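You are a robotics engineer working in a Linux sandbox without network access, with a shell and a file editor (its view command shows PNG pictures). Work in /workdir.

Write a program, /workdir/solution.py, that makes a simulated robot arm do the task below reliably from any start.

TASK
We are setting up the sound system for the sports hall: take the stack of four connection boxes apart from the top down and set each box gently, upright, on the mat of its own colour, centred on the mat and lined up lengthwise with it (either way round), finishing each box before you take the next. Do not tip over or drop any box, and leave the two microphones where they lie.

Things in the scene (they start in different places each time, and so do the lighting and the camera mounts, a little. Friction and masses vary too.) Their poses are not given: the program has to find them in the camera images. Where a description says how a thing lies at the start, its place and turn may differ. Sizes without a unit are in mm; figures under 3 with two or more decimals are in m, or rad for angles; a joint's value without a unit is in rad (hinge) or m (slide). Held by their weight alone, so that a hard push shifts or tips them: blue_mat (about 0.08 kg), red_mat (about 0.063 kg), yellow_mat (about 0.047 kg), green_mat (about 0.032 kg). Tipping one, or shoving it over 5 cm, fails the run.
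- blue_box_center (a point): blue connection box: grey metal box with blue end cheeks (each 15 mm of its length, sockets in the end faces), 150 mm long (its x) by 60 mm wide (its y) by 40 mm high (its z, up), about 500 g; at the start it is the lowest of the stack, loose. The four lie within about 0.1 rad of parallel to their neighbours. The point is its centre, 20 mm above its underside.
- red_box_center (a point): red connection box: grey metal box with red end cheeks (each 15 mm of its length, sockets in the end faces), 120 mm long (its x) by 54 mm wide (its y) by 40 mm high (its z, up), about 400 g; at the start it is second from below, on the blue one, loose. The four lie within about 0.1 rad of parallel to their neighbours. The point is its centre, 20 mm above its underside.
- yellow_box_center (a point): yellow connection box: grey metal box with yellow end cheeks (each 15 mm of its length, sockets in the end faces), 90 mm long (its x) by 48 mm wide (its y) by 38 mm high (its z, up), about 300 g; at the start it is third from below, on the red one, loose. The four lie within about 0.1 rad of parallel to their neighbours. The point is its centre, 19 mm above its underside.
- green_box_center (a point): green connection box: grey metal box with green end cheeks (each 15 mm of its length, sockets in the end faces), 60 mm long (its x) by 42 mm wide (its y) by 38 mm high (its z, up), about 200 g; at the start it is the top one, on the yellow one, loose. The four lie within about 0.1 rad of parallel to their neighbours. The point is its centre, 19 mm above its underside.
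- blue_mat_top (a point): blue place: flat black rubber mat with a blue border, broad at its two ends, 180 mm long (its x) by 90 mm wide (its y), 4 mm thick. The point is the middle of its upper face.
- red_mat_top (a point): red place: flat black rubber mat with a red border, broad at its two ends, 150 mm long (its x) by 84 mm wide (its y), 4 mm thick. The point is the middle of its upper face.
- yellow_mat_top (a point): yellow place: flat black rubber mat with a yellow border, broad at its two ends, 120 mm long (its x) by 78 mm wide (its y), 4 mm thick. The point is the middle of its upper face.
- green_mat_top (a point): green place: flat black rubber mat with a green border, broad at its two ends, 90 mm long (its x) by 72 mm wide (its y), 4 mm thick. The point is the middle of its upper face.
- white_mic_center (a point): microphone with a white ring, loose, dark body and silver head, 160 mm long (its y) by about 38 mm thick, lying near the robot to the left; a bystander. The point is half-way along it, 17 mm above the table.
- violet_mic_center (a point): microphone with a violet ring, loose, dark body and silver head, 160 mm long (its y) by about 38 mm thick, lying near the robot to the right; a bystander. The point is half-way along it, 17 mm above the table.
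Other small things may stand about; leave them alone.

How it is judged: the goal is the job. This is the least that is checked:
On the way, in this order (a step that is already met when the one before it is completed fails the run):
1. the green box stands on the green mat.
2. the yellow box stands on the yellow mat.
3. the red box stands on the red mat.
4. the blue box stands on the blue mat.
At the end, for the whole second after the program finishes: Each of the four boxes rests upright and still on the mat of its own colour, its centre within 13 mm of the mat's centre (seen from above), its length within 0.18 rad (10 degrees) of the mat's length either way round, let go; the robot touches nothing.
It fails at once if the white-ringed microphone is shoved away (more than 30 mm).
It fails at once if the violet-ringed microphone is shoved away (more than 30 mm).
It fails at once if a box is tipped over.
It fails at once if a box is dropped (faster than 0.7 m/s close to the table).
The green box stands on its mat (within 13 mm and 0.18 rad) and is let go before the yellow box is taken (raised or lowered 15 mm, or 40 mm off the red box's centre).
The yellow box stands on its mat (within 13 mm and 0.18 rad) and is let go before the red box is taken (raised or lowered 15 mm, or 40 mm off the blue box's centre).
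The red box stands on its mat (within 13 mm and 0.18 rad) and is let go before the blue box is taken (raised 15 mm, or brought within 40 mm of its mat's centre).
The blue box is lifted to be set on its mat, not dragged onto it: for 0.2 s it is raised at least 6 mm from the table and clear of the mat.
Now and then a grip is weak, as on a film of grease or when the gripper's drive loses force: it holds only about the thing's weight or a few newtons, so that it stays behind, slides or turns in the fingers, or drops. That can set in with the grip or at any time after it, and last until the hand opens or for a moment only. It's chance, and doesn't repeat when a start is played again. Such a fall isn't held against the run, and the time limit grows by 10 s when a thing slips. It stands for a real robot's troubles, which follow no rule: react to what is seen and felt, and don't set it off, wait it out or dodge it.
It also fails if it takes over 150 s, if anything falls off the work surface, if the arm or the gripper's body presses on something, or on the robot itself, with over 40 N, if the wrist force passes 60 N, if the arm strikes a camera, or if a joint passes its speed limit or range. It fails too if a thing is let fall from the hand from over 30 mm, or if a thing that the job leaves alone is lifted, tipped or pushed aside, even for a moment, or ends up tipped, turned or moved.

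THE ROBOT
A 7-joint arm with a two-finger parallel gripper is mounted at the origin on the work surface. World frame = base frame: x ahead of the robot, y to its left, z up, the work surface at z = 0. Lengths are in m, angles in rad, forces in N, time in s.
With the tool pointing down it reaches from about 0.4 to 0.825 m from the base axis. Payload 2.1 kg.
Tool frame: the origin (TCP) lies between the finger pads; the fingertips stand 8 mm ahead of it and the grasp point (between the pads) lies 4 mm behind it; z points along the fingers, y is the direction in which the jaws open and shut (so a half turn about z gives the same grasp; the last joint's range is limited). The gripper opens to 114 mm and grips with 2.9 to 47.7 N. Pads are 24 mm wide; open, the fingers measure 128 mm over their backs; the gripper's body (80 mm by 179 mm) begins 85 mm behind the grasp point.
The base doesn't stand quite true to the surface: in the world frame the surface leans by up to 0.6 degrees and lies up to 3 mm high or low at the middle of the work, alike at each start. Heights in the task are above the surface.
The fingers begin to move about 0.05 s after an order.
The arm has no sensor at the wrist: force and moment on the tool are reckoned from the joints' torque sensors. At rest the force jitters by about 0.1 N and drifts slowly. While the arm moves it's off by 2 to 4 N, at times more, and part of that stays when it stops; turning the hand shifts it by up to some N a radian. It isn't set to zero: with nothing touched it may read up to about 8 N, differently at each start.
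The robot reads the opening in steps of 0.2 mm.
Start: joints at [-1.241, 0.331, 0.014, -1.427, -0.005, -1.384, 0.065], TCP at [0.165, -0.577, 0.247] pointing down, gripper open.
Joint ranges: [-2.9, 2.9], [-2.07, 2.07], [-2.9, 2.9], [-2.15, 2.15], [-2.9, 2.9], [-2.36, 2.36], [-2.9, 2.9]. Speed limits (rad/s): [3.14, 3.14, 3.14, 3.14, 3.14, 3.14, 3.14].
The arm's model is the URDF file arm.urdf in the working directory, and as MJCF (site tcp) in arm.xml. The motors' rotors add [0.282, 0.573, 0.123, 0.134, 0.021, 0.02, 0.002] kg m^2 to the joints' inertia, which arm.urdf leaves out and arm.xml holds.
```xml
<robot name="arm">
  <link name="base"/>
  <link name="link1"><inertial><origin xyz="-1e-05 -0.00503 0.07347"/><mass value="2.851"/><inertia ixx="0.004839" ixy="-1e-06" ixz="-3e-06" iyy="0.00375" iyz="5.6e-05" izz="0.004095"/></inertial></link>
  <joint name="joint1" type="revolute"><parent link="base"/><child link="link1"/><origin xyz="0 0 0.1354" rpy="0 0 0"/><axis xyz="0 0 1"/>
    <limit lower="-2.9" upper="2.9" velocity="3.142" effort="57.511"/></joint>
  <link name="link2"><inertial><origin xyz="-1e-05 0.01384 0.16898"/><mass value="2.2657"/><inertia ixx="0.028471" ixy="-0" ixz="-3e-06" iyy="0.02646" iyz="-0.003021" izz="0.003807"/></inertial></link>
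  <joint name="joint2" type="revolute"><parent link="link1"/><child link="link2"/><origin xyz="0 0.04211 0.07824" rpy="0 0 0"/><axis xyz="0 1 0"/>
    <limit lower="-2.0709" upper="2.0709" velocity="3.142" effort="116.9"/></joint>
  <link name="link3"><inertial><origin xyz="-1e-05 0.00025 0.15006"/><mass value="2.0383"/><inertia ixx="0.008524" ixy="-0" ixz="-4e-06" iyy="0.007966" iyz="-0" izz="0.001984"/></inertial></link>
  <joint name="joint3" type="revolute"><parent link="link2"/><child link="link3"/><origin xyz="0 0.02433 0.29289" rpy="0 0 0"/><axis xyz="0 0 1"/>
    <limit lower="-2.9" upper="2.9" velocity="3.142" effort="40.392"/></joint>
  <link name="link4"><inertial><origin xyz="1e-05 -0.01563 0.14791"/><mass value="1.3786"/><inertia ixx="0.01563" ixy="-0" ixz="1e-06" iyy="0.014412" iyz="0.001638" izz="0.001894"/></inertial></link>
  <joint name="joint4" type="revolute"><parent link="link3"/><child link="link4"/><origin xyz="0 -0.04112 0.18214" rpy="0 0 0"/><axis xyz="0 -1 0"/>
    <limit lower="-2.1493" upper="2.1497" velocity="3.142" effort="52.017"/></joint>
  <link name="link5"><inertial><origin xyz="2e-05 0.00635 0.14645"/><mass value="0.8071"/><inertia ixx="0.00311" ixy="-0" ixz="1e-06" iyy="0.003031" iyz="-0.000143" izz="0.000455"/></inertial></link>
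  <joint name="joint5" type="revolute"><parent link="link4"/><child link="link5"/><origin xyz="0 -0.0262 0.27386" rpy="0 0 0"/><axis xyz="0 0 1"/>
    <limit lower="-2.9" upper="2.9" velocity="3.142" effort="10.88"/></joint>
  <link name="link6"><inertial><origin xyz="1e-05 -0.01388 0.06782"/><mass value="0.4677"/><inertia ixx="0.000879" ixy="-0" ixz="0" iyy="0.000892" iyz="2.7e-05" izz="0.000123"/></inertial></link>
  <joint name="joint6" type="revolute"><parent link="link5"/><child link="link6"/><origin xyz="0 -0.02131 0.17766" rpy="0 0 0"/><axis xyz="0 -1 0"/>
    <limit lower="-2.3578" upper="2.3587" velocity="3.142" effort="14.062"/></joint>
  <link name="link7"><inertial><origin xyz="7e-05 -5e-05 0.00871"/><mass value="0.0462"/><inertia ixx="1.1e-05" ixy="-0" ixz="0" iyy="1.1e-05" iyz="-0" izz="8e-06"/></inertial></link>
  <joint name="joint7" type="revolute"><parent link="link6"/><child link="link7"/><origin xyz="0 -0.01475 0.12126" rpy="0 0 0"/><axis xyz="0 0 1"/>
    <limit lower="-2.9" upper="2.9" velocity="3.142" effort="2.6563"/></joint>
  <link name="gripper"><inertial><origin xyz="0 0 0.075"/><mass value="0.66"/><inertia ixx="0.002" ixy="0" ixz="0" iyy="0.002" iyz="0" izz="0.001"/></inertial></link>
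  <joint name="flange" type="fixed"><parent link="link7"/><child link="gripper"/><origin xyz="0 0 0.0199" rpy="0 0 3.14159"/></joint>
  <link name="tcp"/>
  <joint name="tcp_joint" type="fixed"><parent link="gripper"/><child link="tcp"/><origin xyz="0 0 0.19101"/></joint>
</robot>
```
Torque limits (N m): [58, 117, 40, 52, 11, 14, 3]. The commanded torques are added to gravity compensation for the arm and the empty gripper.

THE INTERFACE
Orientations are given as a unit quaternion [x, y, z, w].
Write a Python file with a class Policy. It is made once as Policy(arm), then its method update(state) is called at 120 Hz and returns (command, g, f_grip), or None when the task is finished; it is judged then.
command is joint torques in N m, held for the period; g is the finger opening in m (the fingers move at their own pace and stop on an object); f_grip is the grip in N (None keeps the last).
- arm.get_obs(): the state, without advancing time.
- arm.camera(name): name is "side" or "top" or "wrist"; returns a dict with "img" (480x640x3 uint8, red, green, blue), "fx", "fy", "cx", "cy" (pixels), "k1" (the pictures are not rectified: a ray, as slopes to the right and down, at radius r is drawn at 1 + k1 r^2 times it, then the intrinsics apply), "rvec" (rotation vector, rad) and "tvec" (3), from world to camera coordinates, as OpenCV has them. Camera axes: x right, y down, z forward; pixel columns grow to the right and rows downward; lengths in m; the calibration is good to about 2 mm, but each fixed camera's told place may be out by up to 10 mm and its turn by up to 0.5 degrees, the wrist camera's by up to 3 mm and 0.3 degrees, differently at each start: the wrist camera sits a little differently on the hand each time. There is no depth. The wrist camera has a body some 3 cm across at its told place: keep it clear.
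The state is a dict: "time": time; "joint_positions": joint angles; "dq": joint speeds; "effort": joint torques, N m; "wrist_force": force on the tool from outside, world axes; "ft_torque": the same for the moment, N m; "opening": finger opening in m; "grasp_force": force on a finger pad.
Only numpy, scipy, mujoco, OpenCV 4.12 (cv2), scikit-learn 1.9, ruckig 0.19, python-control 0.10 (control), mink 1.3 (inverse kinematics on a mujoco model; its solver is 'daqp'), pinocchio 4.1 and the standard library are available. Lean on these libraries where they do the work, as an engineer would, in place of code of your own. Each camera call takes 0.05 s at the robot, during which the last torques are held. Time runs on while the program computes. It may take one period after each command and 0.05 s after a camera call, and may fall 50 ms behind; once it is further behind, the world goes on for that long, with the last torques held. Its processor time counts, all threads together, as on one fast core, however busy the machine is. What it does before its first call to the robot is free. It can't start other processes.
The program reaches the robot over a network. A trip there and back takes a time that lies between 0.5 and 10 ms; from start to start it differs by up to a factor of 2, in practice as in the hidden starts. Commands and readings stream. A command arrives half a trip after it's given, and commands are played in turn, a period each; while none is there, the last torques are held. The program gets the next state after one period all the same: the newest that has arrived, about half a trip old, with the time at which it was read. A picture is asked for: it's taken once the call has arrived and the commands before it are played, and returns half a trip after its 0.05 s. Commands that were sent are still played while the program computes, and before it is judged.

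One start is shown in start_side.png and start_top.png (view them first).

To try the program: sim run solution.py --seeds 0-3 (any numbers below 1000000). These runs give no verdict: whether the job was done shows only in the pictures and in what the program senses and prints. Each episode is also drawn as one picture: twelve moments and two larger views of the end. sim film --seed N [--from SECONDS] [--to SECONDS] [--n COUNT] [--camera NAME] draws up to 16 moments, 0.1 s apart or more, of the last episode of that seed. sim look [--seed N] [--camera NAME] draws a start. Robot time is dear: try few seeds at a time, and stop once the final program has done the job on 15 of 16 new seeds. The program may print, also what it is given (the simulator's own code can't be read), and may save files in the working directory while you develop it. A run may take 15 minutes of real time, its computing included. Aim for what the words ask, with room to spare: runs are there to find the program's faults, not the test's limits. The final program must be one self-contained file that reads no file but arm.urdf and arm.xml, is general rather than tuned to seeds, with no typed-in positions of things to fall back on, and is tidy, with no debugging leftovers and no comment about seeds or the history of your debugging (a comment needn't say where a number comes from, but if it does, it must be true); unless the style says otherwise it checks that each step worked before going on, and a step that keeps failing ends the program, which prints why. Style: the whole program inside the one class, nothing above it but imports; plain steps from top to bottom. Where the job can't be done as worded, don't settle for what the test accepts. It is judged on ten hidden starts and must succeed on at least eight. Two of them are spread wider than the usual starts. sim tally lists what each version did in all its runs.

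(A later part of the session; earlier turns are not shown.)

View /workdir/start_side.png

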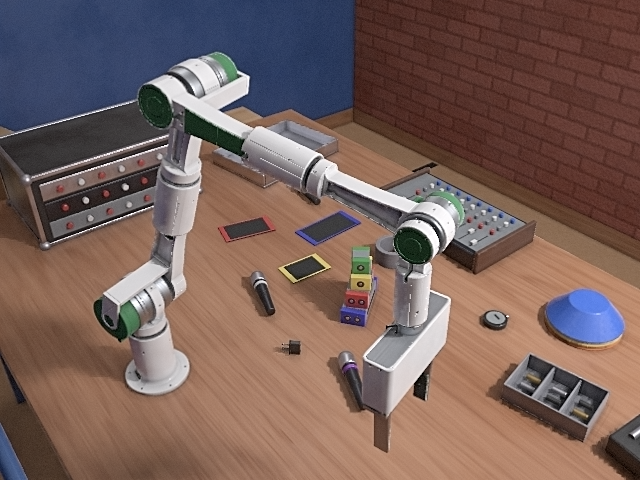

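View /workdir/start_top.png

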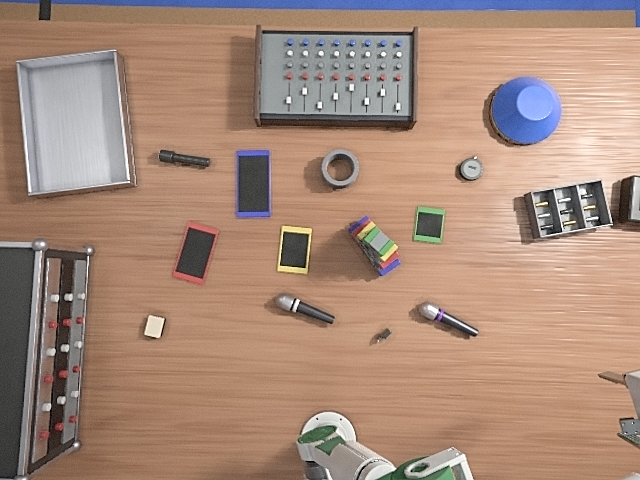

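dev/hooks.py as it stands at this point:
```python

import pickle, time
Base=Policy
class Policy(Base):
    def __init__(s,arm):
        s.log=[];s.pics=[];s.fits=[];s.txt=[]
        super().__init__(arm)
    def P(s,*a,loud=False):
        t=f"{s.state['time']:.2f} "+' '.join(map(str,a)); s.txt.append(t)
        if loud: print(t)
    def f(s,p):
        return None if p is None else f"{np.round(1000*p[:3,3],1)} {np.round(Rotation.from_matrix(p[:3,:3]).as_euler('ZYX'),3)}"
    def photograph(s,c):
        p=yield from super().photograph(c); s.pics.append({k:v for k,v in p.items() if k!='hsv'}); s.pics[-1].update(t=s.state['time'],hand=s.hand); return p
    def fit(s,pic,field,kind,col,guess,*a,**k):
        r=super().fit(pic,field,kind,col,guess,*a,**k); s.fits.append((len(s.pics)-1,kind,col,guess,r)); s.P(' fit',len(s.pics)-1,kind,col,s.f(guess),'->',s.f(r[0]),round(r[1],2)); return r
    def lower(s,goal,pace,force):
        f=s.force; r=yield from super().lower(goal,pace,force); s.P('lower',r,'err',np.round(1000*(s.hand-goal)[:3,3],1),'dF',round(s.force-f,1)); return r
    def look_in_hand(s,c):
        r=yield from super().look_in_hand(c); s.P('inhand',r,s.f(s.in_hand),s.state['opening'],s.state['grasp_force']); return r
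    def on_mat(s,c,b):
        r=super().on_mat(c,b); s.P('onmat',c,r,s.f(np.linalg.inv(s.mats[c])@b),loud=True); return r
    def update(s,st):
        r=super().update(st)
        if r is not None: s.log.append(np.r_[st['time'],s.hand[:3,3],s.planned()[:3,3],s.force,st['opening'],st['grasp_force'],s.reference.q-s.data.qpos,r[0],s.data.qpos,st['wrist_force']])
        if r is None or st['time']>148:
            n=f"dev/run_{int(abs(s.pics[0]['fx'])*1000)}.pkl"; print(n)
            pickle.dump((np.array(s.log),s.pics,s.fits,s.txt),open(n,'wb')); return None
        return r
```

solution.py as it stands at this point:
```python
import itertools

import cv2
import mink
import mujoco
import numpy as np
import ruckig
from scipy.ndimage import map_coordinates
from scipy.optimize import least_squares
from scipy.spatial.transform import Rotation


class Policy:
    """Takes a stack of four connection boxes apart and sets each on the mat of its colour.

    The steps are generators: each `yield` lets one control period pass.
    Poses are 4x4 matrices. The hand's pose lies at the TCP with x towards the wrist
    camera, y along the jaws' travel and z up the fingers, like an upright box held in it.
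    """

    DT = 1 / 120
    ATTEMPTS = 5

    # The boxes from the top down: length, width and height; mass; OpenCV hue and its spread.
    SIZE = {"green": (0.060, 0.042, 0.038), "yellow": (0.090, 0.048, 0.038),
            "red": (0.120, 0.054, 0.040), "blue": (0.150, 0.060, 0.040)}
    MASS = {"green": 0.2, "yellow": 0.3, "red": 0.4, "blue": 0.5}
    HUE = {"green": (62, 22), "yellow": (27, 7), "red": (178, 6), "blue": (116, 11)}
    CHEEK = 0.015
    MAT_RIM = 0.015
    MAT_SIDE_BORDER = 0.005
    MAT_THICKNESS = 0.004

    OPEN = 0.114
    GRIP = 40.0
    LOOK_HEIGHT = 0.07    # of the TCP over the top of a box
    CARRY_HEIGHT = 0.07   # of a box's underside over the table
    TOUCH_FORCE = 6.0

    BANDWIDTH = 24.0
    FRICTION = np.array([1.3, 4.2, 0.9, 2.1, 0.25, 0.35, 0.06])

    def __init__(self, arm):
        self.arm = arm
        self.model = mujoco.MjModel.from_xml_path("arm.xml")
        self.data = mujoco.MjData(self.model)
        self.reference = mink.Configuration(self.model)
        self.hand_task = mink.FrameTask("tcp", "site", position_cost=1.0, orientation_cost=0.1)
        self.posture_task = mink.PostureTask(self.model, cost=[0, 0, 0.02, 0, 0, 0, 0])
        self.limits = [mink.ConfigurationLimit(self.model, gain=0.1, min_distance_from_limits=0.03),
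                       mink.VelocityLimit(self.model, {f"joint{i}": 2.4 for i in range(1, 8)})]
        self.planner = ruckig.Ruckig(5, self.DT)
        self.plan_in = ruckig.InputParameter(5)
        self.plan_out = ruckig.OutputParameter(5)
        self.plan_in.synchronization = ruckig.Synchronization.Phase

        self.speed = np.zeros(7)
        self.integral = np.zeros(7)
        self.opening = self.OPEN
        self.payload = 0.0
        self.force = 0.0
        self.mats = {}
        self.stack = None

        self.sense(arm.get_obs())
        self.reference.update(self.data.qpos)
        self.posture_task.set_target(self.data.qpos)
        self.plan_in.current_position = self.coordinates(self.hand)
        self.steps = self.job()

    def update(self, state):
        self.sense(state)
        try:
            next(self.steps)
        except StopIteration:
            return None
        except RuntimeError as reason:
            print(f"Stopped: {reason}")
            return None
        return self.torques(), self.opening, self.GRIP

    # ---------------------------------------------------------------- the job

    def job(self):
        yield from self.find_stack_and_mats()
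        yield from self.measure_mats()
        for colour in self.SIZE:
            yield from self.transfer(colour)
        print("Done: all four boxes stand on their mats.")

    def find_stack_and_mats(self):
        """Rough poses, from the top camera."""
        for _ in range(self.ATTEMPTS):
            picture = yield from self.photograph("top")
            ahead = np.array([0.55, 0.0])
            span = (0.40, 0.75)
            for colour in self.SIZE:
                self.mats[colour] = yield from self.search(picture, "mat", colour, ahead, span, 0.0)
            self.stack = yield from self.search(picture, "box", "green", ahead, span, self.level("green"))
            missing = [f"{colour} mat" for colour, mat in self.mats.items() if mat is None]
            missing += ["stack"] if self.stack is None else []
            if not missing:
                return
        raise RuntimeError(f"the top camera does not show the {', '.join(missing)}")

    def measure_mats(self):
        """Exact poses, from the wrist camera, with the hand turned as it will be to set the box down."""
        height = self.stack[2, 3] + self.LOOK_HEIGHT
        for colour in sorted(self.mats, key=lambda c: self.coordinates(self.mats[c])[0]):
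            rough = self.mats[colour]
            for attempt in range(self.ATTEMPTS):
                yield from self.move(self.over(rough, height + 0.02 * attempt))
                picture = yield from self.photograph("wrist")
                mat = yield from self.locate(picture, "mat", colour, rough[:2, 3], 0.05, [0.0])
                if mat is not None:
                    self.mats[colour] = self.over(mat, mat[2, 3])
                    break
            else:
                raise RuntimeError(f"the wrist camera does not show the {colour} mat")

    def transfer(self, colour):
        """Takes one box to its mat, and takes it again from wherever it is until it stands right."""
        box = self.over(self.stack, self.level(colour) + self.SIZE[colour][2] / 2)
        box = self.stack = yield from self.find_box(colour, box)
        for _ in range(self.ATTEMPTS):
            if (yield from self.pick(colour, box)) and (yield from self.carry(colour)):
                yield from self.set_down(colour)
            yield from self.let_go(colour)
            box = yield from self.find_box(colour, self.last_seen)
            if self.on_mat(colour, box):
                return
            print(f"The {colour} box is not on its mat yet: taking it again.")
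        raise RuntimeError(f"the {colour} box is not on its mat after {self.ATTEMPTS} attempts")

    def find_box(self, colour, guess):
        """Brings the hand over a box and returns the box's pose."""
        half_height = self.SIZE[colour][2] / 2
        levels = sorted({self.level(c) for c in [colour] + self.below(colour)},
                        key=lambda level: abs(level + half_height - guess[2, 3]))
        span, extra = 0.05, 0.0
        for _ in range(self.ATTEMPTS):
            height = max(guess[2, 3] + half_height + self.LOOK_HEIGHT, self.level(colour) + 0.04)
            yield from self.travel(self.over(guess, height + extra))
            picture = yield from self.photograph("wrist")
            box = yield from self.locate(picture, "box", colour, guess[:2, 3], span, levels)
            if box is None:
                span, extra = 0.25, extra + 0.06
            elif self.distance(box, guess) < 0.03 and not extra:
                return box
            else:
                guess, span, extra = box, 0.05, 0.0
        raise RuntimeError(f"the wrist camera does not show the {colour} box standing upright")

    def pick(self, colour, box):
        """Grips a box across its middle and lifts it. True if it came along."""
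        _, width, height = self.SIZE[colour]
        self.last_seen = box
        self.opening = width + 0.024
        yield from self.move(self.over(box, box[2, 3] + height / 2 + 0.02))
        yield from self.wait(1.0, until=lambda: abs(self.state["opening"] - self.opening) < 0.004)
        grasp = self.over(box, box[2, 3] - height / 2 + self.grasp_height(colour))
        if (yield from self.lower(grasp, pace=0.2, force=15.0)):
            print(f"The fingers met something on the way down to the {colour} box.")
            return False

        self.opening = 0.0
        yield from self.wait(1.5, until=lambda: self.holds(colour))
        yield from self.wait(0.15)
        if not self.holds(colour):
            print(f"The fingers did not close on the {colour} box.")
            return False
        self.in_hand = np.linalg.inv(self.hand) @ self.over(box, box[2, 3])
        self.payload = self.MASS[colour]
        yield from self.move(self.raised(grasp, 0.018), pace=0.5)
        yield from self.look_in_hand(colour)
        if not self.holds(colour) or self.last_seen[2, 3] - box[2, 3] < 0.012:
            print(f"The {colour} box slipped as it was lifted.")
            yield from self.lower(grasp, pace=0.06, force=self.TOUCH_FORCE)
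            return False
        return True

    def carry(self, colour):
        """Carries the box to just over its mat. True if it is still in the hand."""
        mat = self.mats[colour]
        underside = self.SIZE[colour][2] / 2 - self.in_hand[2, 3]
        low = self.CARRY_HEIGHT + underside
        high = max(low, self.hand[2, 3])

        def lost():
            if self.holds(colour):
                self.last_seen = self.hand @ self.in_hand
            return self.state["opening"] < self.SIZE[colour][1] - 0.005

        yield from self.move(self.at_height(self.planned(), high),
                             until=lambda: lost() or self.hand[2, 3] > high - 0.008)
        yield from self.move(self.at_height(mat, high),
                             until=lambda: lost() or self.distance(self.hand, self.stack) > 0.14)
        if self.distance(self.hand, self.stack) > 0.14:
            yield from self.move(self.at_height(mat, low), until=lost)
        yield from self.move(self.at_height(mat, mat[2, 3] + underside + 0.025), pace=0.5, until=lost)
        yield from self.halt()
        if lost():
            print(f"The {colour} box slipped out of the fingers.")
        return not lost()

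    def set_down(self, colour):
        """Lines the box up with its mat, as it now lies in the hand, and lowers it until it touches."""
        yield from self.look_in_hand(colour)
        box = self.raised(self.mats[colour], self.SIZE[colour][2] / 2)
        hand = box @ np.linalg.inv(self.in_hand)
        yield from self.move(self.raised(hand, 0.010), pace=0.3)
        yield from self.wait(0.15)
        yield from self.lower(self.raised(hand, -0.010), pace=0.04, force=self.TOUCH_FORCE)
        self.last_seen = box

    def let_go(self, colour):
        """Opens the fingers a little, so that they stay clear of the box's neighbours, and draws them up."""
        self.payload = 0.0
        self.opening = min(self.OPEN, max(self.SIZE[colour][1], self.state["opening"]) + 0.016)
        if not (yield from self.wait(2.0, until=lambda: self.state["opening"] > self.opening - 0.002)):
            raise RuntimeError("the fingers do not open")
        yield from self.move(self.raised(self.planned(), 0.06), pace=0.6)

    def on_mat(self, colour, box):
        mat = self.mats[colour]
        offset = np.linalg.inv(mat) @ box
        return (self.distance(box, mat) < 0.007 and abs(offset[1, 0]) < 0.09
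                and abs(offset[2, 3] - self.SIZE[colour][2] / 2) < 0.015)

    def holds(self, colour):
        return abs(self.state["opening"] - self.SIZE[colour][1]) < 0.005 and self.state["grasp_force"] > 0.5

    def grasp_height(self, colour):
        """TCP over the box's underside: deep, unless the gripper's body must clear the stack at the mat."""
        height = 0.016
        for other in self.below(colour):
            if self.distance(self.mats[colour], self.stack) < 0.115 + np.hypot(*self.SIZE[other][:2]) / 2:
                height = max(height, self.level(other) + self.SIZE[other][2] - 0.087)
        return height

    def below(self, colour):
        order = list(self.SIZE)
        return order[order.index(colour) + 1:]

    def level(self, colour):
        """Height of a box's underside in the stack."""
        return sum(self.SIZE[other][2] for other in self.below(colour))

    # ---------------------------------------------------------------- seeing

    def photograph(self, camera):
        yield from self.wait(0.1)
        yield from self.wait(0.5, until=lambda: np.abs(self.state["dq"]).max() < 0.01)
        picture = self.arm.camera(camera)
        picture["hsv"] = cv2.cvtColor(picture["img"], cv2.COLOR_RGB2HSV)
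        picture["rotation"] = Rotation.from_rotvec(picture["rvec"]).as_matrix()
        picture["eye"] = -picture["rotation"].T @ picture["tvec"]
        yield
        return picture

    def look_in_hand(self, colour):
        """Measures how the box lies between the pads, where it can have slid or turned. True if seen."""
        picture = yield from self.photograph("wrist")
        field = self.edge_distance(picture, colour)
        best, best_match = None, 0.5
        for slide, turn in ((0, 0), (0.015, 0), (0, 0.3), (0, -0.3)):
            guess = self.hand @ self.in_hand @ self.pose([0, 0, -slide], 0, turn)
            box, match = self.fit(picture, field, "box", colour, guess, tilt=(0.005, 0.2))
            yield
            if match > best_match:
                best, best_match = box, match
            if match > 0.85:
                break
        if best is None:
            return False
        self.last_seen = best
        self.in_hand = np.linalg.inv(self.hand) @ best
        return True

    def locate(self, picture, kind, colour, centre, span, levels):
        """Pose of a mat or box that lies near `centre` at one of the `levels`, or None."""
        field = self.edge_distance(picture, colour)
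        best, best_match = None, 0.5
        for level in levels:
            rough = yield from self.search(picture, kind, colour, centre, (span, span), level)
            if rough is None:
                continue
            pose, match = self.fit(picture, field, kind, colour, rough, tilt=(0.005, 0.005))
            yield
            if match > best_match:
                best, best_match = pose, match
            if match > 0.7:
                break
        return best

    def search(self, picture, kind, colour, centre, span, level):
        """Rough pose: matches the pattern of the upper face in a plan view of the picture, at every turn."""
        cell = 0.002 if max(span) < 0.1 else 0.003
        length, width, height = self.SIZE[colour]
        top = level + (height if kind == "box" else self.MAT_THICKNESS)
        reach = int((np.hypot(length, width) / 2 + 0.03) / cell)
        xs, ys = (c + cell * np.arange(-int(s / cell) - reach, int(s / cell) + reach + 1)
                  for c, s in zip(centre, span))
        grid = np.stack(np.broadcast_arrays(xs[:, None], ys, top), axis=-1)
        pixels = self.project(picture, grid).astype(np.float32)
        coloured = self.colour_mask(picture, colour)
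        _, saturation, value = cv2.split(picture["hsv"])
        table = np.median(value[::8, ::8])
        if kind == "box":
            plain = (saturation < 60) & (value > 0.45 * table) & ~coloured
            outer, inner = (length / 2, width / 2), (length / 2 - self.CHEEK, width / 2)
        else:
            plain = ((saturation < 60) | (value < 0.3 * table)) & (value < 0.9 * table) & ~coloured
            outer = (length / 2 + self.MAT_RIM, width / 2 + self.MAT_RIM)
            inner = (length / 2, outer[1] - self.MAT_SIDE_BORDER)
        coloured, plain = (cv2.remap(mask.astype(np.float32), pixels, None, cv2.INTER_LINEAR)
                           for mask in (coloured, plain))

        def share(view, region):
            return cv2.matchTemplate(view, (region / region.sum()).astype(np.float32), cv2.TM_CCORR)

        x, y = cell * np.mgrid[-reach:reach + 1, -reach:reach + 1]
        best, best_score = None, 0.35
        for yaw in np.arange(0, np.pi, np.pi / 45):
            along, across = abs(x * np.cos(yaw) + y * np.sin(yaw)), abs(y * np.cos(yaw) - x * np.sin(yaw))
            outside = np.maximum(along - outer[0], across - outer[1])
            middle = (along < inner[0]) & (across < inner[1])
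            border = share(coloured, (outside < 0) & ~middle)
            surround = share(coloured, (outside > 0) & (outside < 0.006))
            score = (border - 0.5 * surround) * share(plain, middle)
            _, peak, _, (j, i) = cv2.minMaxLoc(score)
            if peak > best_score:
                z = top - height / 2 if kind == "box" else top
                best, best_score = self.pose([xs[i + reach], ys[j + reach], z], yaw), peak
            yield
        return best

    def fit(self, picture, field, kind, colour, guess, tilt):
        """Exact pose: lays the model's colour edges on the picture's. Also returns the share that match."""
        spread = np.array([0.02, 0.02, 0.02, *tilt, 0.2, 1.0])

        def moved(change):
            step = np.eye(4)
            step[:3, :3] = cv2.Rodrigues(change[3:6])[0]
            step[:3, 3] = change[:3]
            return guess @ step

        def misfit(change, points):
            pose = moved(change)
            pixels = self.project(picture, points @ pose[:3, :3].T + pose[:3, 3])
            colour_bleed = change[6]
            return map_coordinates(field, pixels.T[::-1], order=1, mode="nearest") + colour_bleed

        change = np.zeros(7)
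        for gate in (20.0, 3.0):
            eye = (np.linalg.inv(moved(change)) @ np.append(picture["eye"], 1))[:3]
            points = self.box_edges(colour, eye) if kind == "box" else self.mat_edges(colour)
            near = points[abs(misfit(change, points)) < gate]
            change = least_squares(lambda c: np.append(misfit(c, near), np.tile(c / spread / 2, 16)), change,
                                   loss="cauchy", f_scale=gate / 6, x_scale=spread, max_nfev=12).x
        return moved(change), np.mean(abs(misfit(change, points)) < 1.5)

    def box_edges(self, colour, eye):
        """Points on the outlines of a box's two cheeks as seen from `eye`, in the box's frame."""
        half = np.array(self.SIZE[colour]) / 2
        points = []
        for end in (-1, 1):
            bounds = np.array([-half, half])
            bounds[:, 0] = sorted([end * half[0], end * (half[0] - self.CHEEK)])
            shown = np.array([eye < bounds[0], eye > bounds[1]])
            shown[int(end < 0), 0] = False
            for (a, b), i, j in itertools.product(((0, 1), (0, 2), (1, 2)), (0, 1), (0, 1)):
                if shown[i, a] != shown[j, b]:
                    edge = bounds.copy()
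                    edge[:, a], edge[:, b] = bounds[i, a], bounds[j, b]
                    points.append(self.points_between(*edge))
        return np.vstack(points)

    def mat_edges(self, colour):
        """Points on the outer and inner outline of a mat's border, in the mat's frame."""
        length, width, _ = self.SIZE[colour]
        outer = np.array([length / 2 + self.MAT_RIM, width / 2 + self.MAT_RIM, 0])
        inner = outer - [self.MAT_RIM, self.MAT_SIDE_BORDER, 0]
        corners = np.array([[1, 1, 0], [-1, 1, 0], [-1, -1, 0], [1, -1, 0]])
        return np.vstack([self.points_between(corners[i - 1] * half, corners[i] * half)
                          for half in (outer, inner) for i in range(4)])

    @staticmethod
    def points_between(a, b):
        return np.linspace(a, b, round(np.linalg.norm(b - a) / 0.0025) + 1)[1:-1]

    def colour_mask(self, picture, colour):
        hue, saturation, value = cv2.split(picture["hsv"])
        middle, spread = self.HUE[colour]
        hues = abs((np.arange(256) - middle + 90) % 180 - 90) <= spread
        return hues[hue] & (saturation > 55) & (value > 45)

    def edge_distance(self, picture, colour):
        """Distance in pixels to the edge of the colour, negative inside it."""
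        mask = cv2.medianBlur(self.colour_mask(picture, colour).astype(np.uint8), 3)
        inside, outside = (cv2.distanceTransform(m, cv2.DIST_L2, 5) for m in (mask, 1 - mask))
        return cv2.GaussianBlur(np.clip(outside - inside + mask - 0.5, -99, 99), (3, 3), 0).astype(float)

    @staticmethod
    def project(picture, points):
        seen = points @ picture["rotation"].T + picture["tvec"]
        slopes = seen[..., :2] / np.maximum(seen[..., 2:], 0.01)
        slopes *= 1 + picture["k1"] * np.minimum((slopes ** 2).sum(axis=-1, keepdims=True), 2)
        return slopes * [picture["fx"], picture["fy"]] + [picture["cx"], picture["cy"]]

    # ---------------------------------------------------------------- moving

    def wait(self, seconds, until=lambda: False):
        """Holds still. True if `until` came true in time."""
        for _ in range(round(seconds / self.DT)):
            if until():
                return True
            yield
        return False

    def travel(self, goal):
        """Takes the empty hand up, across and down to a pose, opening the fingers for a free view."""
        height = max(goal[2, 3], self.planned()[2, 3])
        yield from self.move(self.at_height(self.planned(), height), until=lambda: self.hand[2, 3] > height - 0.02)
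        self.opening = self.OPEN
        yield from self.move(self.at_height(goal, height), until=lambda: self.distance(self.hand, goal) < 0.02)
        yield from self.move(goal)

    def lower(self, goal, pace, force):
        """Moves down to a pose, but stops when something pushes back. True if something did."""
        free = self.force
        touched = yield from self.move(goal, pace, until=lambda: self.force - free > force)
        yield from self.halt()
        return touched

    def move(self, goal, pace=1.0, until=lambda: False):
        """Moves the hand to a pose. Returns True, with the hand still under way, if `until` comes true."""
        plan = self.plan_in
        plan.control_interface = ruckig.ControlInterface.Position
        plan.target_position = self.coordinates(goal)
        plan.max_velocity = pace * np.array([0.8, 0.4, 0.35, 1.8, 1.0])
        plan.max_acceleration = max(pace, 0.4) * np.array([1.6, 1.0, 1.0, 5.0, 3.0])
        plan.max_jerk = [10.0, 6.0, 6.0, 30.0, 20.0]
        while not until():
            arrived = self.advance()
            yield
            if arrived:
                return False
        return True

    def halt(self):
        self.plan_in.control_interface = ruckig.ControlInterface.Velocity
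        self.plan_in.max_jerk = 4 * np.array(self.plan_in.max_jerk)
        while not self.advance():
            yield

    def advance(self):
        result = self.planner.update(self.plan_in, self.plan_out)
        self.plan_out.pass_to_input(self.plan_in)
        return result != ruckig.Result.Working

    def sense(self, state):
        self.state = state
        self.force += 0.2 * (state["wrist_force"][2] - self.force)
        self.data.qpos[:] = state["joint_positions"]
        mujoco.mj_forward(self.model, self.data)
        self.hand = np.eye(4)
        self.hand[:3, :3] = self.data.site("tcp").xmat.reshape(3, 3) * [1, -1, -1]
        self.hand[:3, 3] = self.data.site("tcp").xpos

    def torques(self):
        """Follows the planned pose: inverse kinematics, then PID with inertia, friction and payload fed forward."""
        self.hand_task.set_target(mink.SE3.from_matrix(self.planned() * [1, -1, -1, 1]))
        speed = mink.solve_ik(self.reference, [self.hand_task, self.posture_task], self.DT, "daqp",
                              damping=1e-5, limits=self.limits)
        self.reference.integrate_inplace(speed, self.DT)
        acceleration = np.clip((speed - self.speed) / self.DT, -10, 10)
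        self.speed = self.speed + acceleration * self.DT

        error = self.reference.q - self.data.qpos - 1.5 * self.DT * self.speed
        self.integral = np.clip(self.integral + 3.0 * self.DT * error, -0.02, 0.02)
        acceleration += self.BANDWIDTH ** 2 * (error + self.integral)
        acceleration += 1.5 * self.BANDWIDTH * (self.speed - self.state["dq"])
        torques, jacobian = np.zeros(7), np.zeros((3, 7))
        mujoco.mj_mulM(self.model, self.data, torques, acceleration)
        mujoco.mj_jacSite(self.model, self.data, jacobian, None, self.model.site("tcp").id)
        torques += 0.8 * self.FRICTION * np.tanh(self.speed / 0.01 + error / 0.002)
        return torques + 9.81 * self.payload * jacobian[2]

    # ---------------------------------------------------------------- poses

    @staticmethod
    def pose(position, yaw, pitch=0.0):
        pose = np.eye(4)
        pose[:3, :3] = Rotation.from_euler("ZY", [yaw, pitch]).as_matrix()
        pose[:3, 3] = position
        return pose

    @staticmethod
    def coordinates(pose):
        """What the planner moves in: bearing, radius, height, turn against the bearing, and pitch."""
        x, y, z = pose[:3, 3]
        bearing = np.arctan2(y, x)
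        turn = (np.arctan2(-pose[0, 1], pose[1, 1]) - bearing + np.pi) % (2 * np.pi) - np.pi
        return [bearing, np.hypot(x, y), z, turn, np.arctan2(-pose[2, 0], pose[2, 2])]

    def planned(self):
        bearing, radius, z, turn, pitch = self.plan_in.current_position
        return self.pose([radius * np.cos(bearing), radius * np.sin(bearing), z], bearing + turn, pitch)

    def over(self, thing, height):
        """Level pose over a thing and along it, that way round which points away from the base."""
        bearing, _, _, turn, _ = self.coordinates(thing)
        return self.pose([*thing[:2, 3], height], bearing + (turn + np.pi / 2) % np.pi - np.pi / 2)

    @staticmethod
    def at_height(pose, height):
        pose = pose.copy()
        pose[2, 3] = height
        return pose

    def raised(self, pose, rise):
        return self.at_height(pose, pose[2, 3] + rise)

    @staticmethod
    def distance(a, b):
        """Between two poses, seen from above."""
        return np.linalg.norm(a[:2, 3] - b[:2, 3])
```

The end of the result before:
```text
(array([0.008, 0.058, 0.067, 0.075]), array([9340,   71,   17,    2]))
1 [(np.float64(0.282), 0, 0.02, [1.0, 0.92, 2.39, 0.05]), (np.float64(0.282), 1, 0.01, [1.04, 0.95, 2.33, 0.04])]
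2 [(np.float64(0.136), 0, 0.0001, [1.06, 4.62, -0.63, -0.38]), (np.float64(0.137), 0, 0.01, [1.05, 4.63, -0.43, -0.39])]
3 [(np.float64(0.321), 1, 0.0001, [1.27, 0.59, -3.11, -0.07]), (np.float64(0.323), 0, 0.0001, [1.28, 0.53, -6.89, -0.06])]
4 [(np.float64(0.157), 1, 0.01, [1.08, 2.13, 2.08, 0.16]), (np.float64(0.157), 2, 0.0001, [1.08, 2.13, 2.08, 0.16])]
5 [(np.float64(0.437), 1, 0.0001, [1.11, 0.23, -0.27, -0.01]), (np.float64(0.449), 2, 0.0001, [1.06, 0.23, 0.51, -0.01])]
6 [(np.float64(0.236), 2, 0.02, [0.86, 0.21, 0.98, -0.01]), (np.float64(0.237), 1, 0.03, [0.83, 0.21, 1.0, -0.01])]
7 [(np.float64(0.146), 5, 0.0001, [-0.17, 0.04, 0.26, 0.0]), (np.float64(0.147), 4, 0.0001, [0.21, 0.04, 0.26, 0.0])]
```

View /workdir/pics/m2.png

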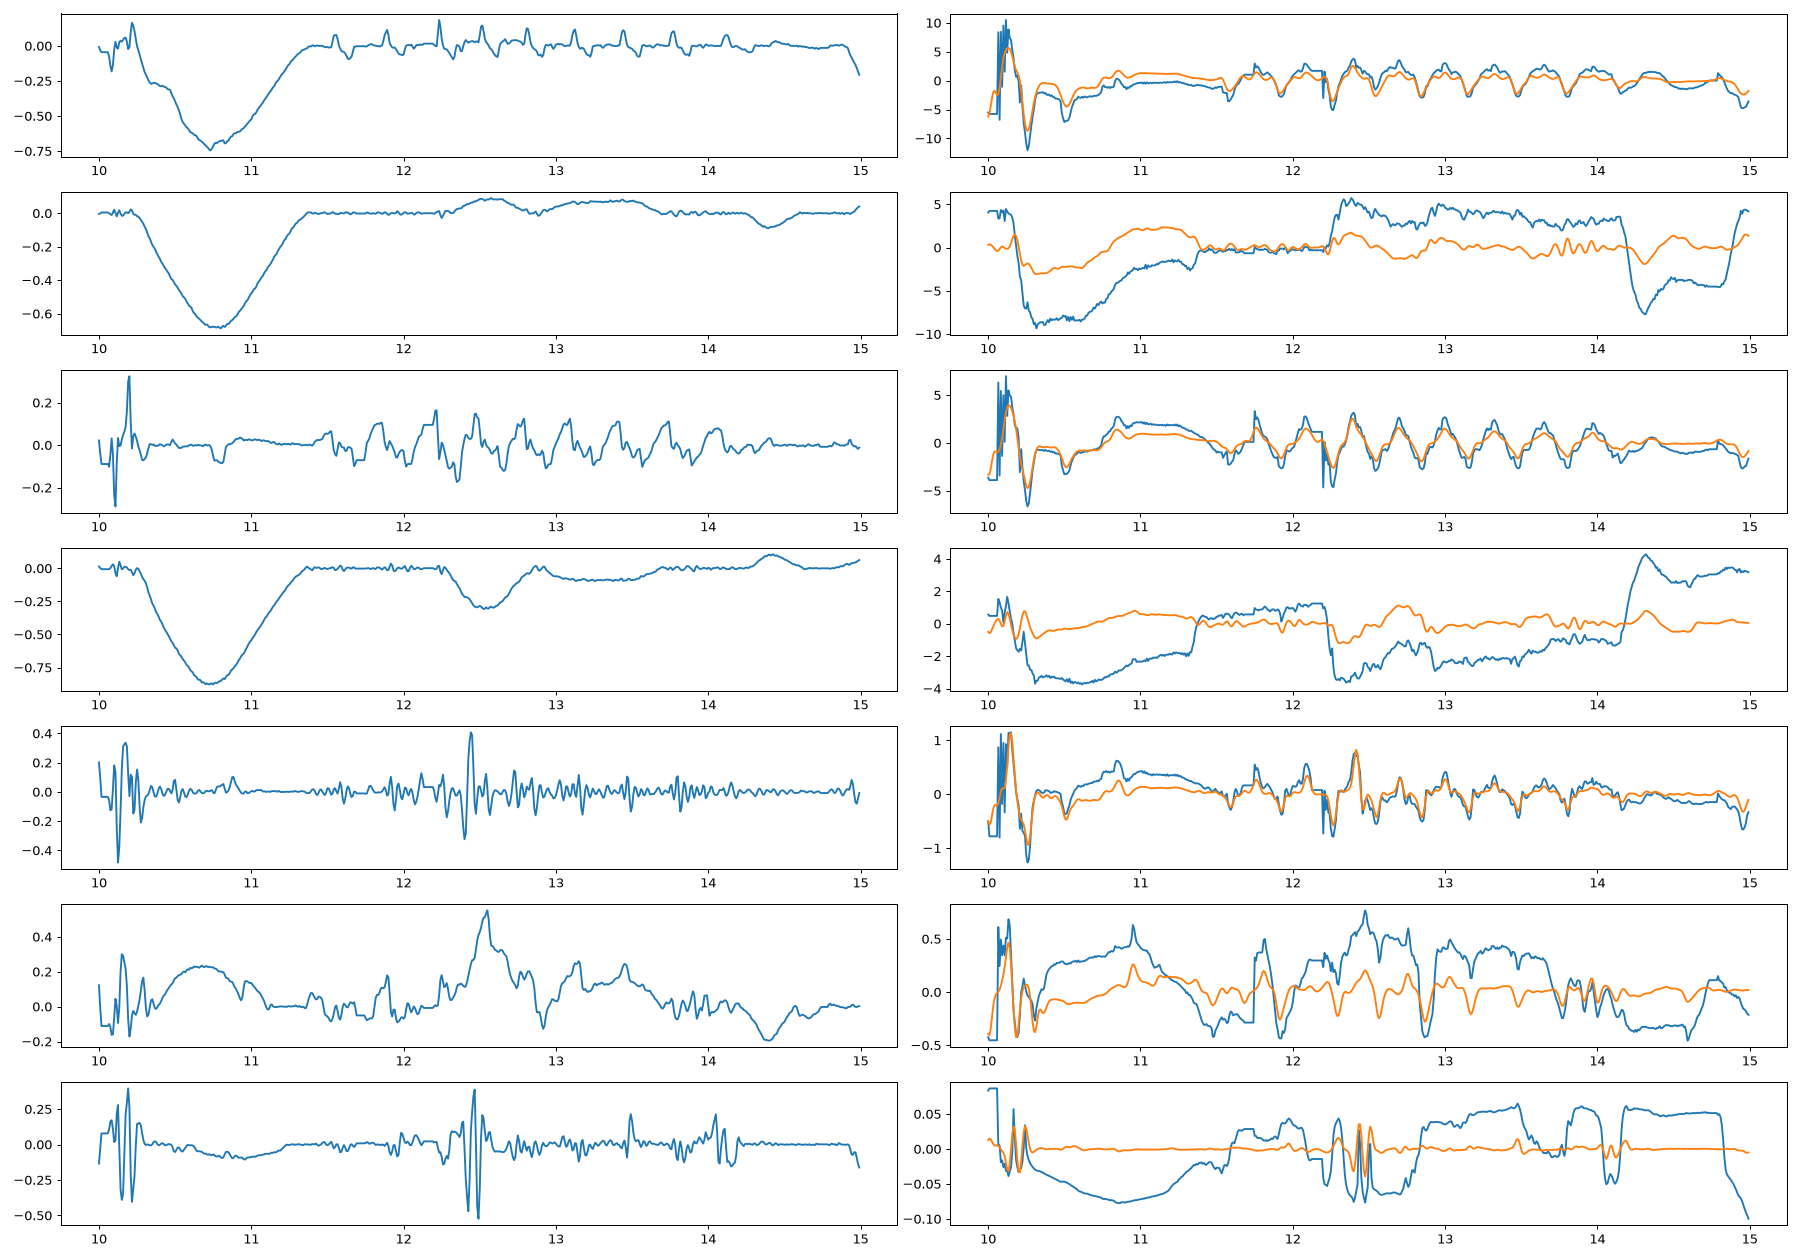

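```bash
cd /workdir; cat > dev/ed1.py <<'E'
s=open('solution.py').read()
def R(a,b):
    global s
    assert s.count(a)==1,a
    s=s.replace(a,b)
def B(a,b,new):
    global s
    i=s.index(a);j=s.index(b,i);s=s[:i]+new+s[j:]
R('''    BANDWIDTH = 24.0
    FRICTION = np.array([1.3, 4.2, 0.9, 2.1, 0.25, 0.35, 0.06])
''','''    BANDWIDTH = 22.0
    DRY_FRICTION = np.array([0.95, 4.2, 0.55, 2.0, 0.2, 0.22, 0.04])
    VISCOUS_FRICTION = np.array([2.0, 1.0, 1.0, 1.8, 0.4, 0.7, 0.24])
    WRIST_STIFFNESS = np.array([0, 0, 0, 0, 10.0, 10.0, 2.5])
''')
R('''        torques += 0.8 * self.FRICTION * np.tanh(self.speed / 0.01 + error / 0.002)
''','''        torques += self.WRIST_STIFFNESS * (error + self.integral)
        torques += 0.9 * self.DRY_FRICTION * np.tanh(self.speed / 0.005) + self.VISCOUS_FRICTION * self.speed
''')
R("        self.arm = arm\n","        cv2.setNumThreads(1)\n        self.arm = arm\n")
R("        self.stack = None\n","        self.surface = np.zeros(3)\n        self.stack = None\n")
R('''the {colour} mat")

''','''the {colour} mat")

        # The mats also tell how high the table lies and how it leans.
        tops = np.array([mat[:3, 3] for mat in self.mats.values()])
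        plane = Ridge(alpha=0.02).fit(tops[:, :2], tops[:, 2] - self.MAT_THICKNESS)
        self.surface = np.append(plane.coef_, plane.intercept_)

''')
R("import Rotation\n","import Rotation\nfrom sklearn.linear_model import Ridge\n")
B("    def look_in_hand","    @staticmethod\n    def project",'''    def look_in_hand(self, colour):
        """Measures how the box lies between the pads, where it can have slid or turned. True if seen."""
        picture = yield from self.photograph("wrist")
        fields = self.edge_distances(self.masks(picture, "box", colour))
        best, best_match = None, 0.5
        for slide, turn in ((0, 0), (0.015, 0), (0, 0.3), (0, -0.3)):
            guess = self.hand @ self.in_hand @ self.pose([0, 0, -slide], 0, turn)
            box, match = yield from self.fit(picture, fields, "box", colour, guess, self.FREEDOM_HELD)
            if match > best_match:
                best, best_match = box, match + 0.05
            if match > 0.75:
                break
        if best is None:
            return False
        self.last_seen = best
        self.in_hand = np.linalg.inv(self.hand) @ best
        return True

    def locate(self, picture, kind, colour, centre, span, levels):
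        """Pose of a mat or box that lies near `centre` at one of the `levels`, or None."""
        fields = self.edge_distances(self.masks(picture, kind, colour))
        best, best_match = None, 0.5
        for level in levels:
            rough = yield from self.search(picture, kind, colour, centre, (span, span), level)
            if rough is None:
                continue
            pose, match = yield from self.fit(picture, fields, kind, colour, rough, self.FREEDOM_RESTING)
            if match > best_match:
                best, best_match = pose, match
            if match > 0.7:
                break
        return best

    def search(self, picture, kind, colour, centre, span, level):
        """Rough pose: matches the pattern of the upper face in a plan view of the picture, at every turn."""
        cell = 0.003 if max(span) < 0.1 else 0.004
        length, width, height = self.SIZE[colour]
        top = self.surface @ [*centre, 1] + level + (height if kind == "box" else self.MAT_THICKNESS)
        if kind == "box":
            outer, inner = (length / 2, width / 2), (length / 2 - self.CHEEK, width / 2)
        else:
            outer, inner = self.mat_outlines(colour)
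        reach = int((np.hypot(*outer[:2]) + 0.008) / cell)
        xs, ys = (c + cell * np.arange(-int(s / cell) - reach, int(s / cell) + reach + 1)
                  for c, s in zip(centre, span))
        grid = np.stack(np.broadcast_arrays(xs[:, None], ys, top), axis=-1)
        pixels = self.project(picture, grid).astype(np.float32)
        coloured, plain = (cv2.remap(mask.astype(np.float32), pixels, None, cv2.INTER_LINEAR)
                           for mask in self.masks(picture, kind, colour))

        def share(view, weights):
            return cv2.matchTemplate(view, weights.astype(np.float32), cv2.TM_CCORR)

        x, y = cell * np.mgrid[-reach:reach + 1, -reach:reach + 1]
        best, best_score = None, 0.35
        for yaw in np.arange(0, np.pi, np.pi / 36):
            yield
            along, across = abs(x * np.cos(yaw) + y * np.sin(yaw)), abs(y * np.cos(yaw) - x * np.sin(yaw))
            outside = np.maximum(along - outer[0], across - outer[1])
            middle = (along < inner[0]) & (across < inner[1])
            border, surround = (outside < 0) & ~middle, (outside > 0) & (outside < 0.006)
            score = (share(coloured, border / border.sum() - 0.5 * surround / surround.sum())
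                     * share(plain, middle / middle.sum()))
            _, peak, _, (j, i) = cv2.minMaxLoc(score)
            if peak > best_score:
                z = top - height / 2 if kind == "box" else top
                best, best_score = self.pose([xs[i + reach], ys[j + reach], z], yaw), peak
        return best

    def fit(self, picture, fields, kind, colour, guess, freedom):
        """Exact pose: lays the model's edges on the picture's. Also returns the share of them that match."""
        def moved(change):
            step = np.eye(4)
            step[:3, :3] = cv2.Rodrigues(change[3:])[0]
            step[:3, 3] = change[:3]
            return guess @ step

        def misfit(change, edges):
            pose = moved(change)
            columns, rows = self.project(picture, edges[:, :3] @ pose[:3, :3].T + pose[:3, 3]).T
            return map_coordinates(fields, [edges[:, 3], rows, columns], order=1, mode="nearest")

        def residuals(change, edges, gate):
            return np.append(gate * np.tanh(misfit(change, edges) / gate), 3 * change / freedom)

        change = np.zeros(6)
        for gate in (8.0, 2.0):
            yield
            eye = (np.linalg.inv(moved(change)) @ np.append(picture["eye"], 1))[:3]
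            edges = self.box_edges(colour, eye) if kind == "box" else self.mat_edges(colour)
            change = least_squares(residuals, change, args=(edges, gate), x_scale=freedom, max_nfev=12).x
        return moved(change), np.mean(abs(misfit(change, edges)) < 2.0)

    def box_edges(self, colour, eye):
        """Points on the outlines of a box's cheeks (mask 0) and body (mask 1) as seen from `eye`."""
        half = np.array(self.SIZE[colour]) / 2
        seam = half[0] - self.CHEEK
        edges = []
        for start, end, mask in ((-half[0], -seam, 0), (-seam, seam, 1), (seam, half[0], 0)):
            bounds = np.array([-half, half])
            bounds[:, 0] = start, end
            shown = np.array([eye < bounds[0], eye > bounds[1]]) & (abs(bounds) == half)
            for (a, b), i, j in itertools.product(((0, 1), (0, 2), (1, 2)), (0, 1), (0, 1)):
                if shown[i, a] != shown[j, b]:
                    ends = bounds.copy()
                    ends[:, a], ends[:, b] = bounds[i, a], bounds[j, b]
                    edges.append(self.edge_points(*ends, mask))
        return np.vstack(edges)

    def mat_edges(self, colour):
        """Points on the outer and inner outline of a mat's border (mask 0)."""
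        corners = np.array([[1, 1, 0], [-1, 1, 0], [-1, -1, 0], [1, -1, 0]])
        return np.vstack([self.edge_points(corners[i - 1] * half, corners[i] * half, 0)
                          for half in self.mat_outlines(colour) for i in range(4)])

    def mat_outlines(self, colour):
        """Half sizes of a mat and of its black middle."""
        length, width, _ = self.SIZE[colour]
        outer = np.array([length / 2 + self.MAT_RIM, width / 2 + self.MAT_RIM, 0])
        return outer, outer - [self.MAT_RIM, self.MAT_SIDE_BORDER, 0]

    @staticmethod
    def edge_points(a, b, mask):
        """Rows of x, y, z and the number of the mask in which the edge shows."""
        return np.linspace([*a, mask], [*b, mask], round(np.linalg.norm(b - a) / 0.0025) + 1)[1:-1]

    def masks(self, picture, kind, colour):
        """Where the picture shows the colour, and where the grey of a box or the black of a mat."""
        hue, saturation, value = cv2.split(picture["hsv"])
        table = np.median(value[::8, ::8])
        middle, spread = self.HUE[colour]
        hues = abs((np.arange(256) - middle + 90) % 180 - 90) <= spread
        chroma = cv2.multiply(saturation, value, scale=1 / 255) * cv2.LUT(hue, hues.astype(np.uint8))
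        # Thresholds relative to the neighbourhood put the edge in the middle of the blur.
        near = np.ones((7, 7), np.uint8)
        coloured = (saturation > 50) & (chroma > 20) & (chroma > cv2.dilate(chroma, near) // 2)
        if kind == "box":
            grey = value * ((saturation < 75) & ~coloured)
            plain = (grey > int(0.45 * table)) & (grey > cv2.dilate(grey, near) // 5 * 3)
        else:
            plain = ((saturation < 75) | (value < int(0.3 * table))) & (value < int(0.9 * table)) & ~coloured
        return coloured.astype(np.uint8), plain.astype(np.uint8)

    @staticmethod
    def edge_distances(masks):
        """For each mask, the distance in pixels to its edge, negative inside it."""
        fields = []
        for mask in masks:
            mask = cv2.medianBlur(mask, 3)
            inside, outside = (cv2.distanceTransform(m, cv2.DIST_L2, 3) for m in (mask, 1 - mask))
            fields.append(cv2.GaussianBlur(np.clip(outside - inside + mask - 0.5, -99, 99), (3, 3), 0))
        return np.array(fields, dtype=float)

''')
R('''    OPEN = 0.114
''','''    # How far a fitted pose may stray from its guess, along and about x, y and z.
    FREEDOM_RESTING = np.array([0.02, 0.02, 0.005, 0.005, 0.005, 0.2])
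    FREEDOM_HELD = np.array([0.02, 0.005, 0.02, 0.005, 0.15, 0.03])

    OPEN = 0.114
''')
open('solution.py','w').write(s)
E
python3 dev/ed1.py; sed -i 's/r=super().fit(/r=yield from super().fit(/' dev/hooks.py; sed -i 's/^import pickle, time/import pickle, time\nnp.set_printoptions(suppress=True)/' dev/hooks.py; sed -i 's/pts@po/pts[:,:3]@po/' dev/view.py
cat > dev/off.py <<'E'
import sys,pickle,cv2,numpy as np,time
np.set_printoptions(suppress=True);cv2.setNumThreads(1)
sys.path.insert(0,'.');from solution import *
s=Policy.__new__(Policy);s.surface=np.array([0,-.008,-.004])
def run(g):
    ts=[];
    try:
        while 1: t=time.process_time();next(g);ts.append(time.process_time()-t)
    except StopIteration as e: return e.value,np.round(1000*np.array([max(ts),np.median(ts)]),1)
f=lambda p:None if p is None else f"{np.round(1000*p[:3,3],1)} {np.round(Rotation.from_matrix(p[:3,:3]).as_euler('ZYX'),3)}"
if __name__=='__main__':
  L,P,F,T=pickle.load(open(sys.argv[1],'rb'))
  for i,p in enumerate(P[:20]):
    p['hsv']=cv2.cvtColor(p['img'],cv2.COLOR_RGB2HSV);ff=[x for x in F if x[0]==i]
    if not ff: print(run(s.search(p,'mat','blue',[.55,0],(.4,.75),0))[1]);continue
    _,k,c,g,r=ff[0];t=time.process_time();fl=s.edge_distances(s.masks(p,k,c));t=time.process_time()-t
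    print(i,k,c,'cam',np.round(1000*np.linalg.inv(p['hand'])@np.r_[p['eye'],1],1)[:3],round(t*1000))
    if abs(p['hand'][2,3]-g[2,3])<.02:
        (b,m),ts=run(s.fit(p,fl,k,c,g,s.FREEDOM_HELD));print('    held',f(np.linalg.inv(p['hand'])@b),round(m,2),ts);continue
    for lv in ([0] if k=='mat' else [s.level(x) for x in [c]+s.below(c)]):
        r,ts=run(s.search(p,k,c,g[:2,3],(.05,.05),lv))
        if r is not None: (b,m),_=run(s.fit(p,fl,k,c,r,s.FREEDOM_RESTING));print('   ',lv,f(b),round(m,2),ts)
E
python3 dev/off.py dev/first.pkl
```

```text
[169.1   2.9]
1 mat yellow cam [ 79.1   2.7 171. ] 98
    0 [ 508.4 -326.3    9.2] [ 2.893  0.    -0.   ] 1.0 [10.7  9.8]
2 mat green cam [ 79.3   2.4 171. ] 79
    0 [ 531.6 -133.7    5.1] [ 2.985  0.    -0.   ] 1.0 [10.3  8.7]
3 mat red cam [ 79.7   2.4 171. ] 26
    0 [609.5 192.    4. ] [ 0.116 -0.001 -0.   ] 1.0 [12.4 10.9]
4 mat blue cam [ 80.7   3.  171.1] 42
    0 [524.3 448.3  -0.3] [ 2.902 -0.    -0.   ] 1.0 [12.9 11.7]
5 box green cam [ 78.2   6.8 171.1] 41
    0.118 [470.2 109.1 129.1] [ 2.531 -0.002  0.   ] 0.93 [2.2 0.2]
    0.08 [467.3 110.6 119.9] [ 2.522 -0.001  0.   ] 0.86 [2.4 0.2]
    0.04 [448.1 132.1  54.4] [ 2.542 -0.    -0.   ] 0.38 [2.2 0.2]
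6 box green cam [ 79.    4.6 171. ] 10
    held [-1.3 -0.3  5.8] [ 0.01   0.012 -0.002] 0.88 [17.3  8.7]
7 box green cam [ 78.6   3.3 170.7] 10
    held [-1.9 -1.4  6.9] [ 0.018  0.005 -0.002] 0.78 [14.5  7.2]
8 box green cam [ 79.6   4.  171.1] 33
    0.08 [ 555.1 -132.9   89.8] [-0.141  0.001  0.   ] 0.57 [2.2 0.2]
    0.04 [ 538.4 -135.1   43.2] [-0.166 -0.    -0.   ] 0.67 [2.1 0.2]
    0 [ 532.1 -136.2   19.9] [ 2.986 -0.     0.   ] 0.7 [2.3 0.2]
9 box green cam [ 79.5   4.1 170.9] 10
    0.08 [ 557.  -141.4   87.4] [-0.153  0.001 -0.   ] 0.48 [2.2 0.2]
    0.04 [ 540.2 -138.    43.9] [-0.141 -0.001  0.   ] 0.71 [2.2 0.2]
    0 [ 532.1 -136.1   19.9] [ 2.989 -0.001 -0.   ] 0.81 [2.3 0.2]
10 box yellow cam [ 80.3   3.  171.1] 10
    0.08 [471.3 109.2  95.4] [ 2.481 -0.002 -0.   ] 0.85 [6.  5.7]
    0.04 [467.9 111.8  85.4] [ 2.507 -0.001 -0.   ] 0.66 [7.3 5.7]
    0 [445.5 136.4  12.2] [ 2.469 -0.    -0.   ] 0.47 [5.9 5.6]
11 box yellow cam [ 79.5   4.1 171. ] 26
    held [ 0.3 -0.6  4. ] [-0.002  0.03  -0.003] 0.9 [13.1  6.6]
12 box yellow cam [ 79.    2.2 171.4] 10
    held [ 0.6 -3.   5.7] [ 0.002  0.001 -0.004] 0.82 [16.8  8.4]
13 box yellow cam [ 80.    5.8 171.1] 10
    0.04 [ 527.  -323.3   60.2] [ 2.9  0.  -0. ] 0.47 [6.8 5.8]
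    0 [ 507.7 -322.6   22. ] [ 2.905 -0.001 -0.   ] 0.87 [8.  5.8]
14 box yellow cam [ 79.5   4.  171. ] 40
    0.08 [ 531.4 -322.7   73.3] [-0.247  0.001 -0.   ] 0.51 [7.5 5.7]
    0.04 [ 509.7 -323.    27.6] [-0.238 -0.001  0.   ] 0.88 [8.8 5.8]
    0 [ 507.6 -322.6   21.7] [ 2.904 -0.001 -0.   ] 0.87 [6.4 5.8]
15 box red cam [ 80.6   3.3 171.3] 10
    0.04 [467.6 108.8  56.1] [ 2.456 -0.003 -0.   ] 0.89 [7.  6.4]
    0 [465.1 110.5  50.5] [ 2.454 -0.002 -0.   ] 0.76 [6.9 6.3]
16 box red cam [ 79.4   4.  171. ] 10
    held [-0.3 -1.   3.9] [-0.001  0.027 -0.002] 0.83 [22. 11.]
17 box red cam [ 79.7   3.4 171.4] 83
    held [ 0.8 -1.9  5.5] [ 0.     0.002 -0.002] 0.8 [16.8  8.4]
18 box red cam [ 79.6   4.  171.1] 11
    0.04 [625.6 189.2  51.8] [0.114 0.002 0.   ] 0.5 [7.7 6.6]
    0 [606.2 190.   20.2] [0.115 0.002 0.   ] 0.98 [10.7  6.6]
19 box red cam [ 79.5   4.  170.9] 9
    0.04 [627.8 188.7  56.7] [ 0.108  0.001 -0.   ] 0.47 [7.3 6.4]
    0 [606.2 190.2  20. ] [0.116 0.001 0.   ] 0.98 [7.3 6.5]
```

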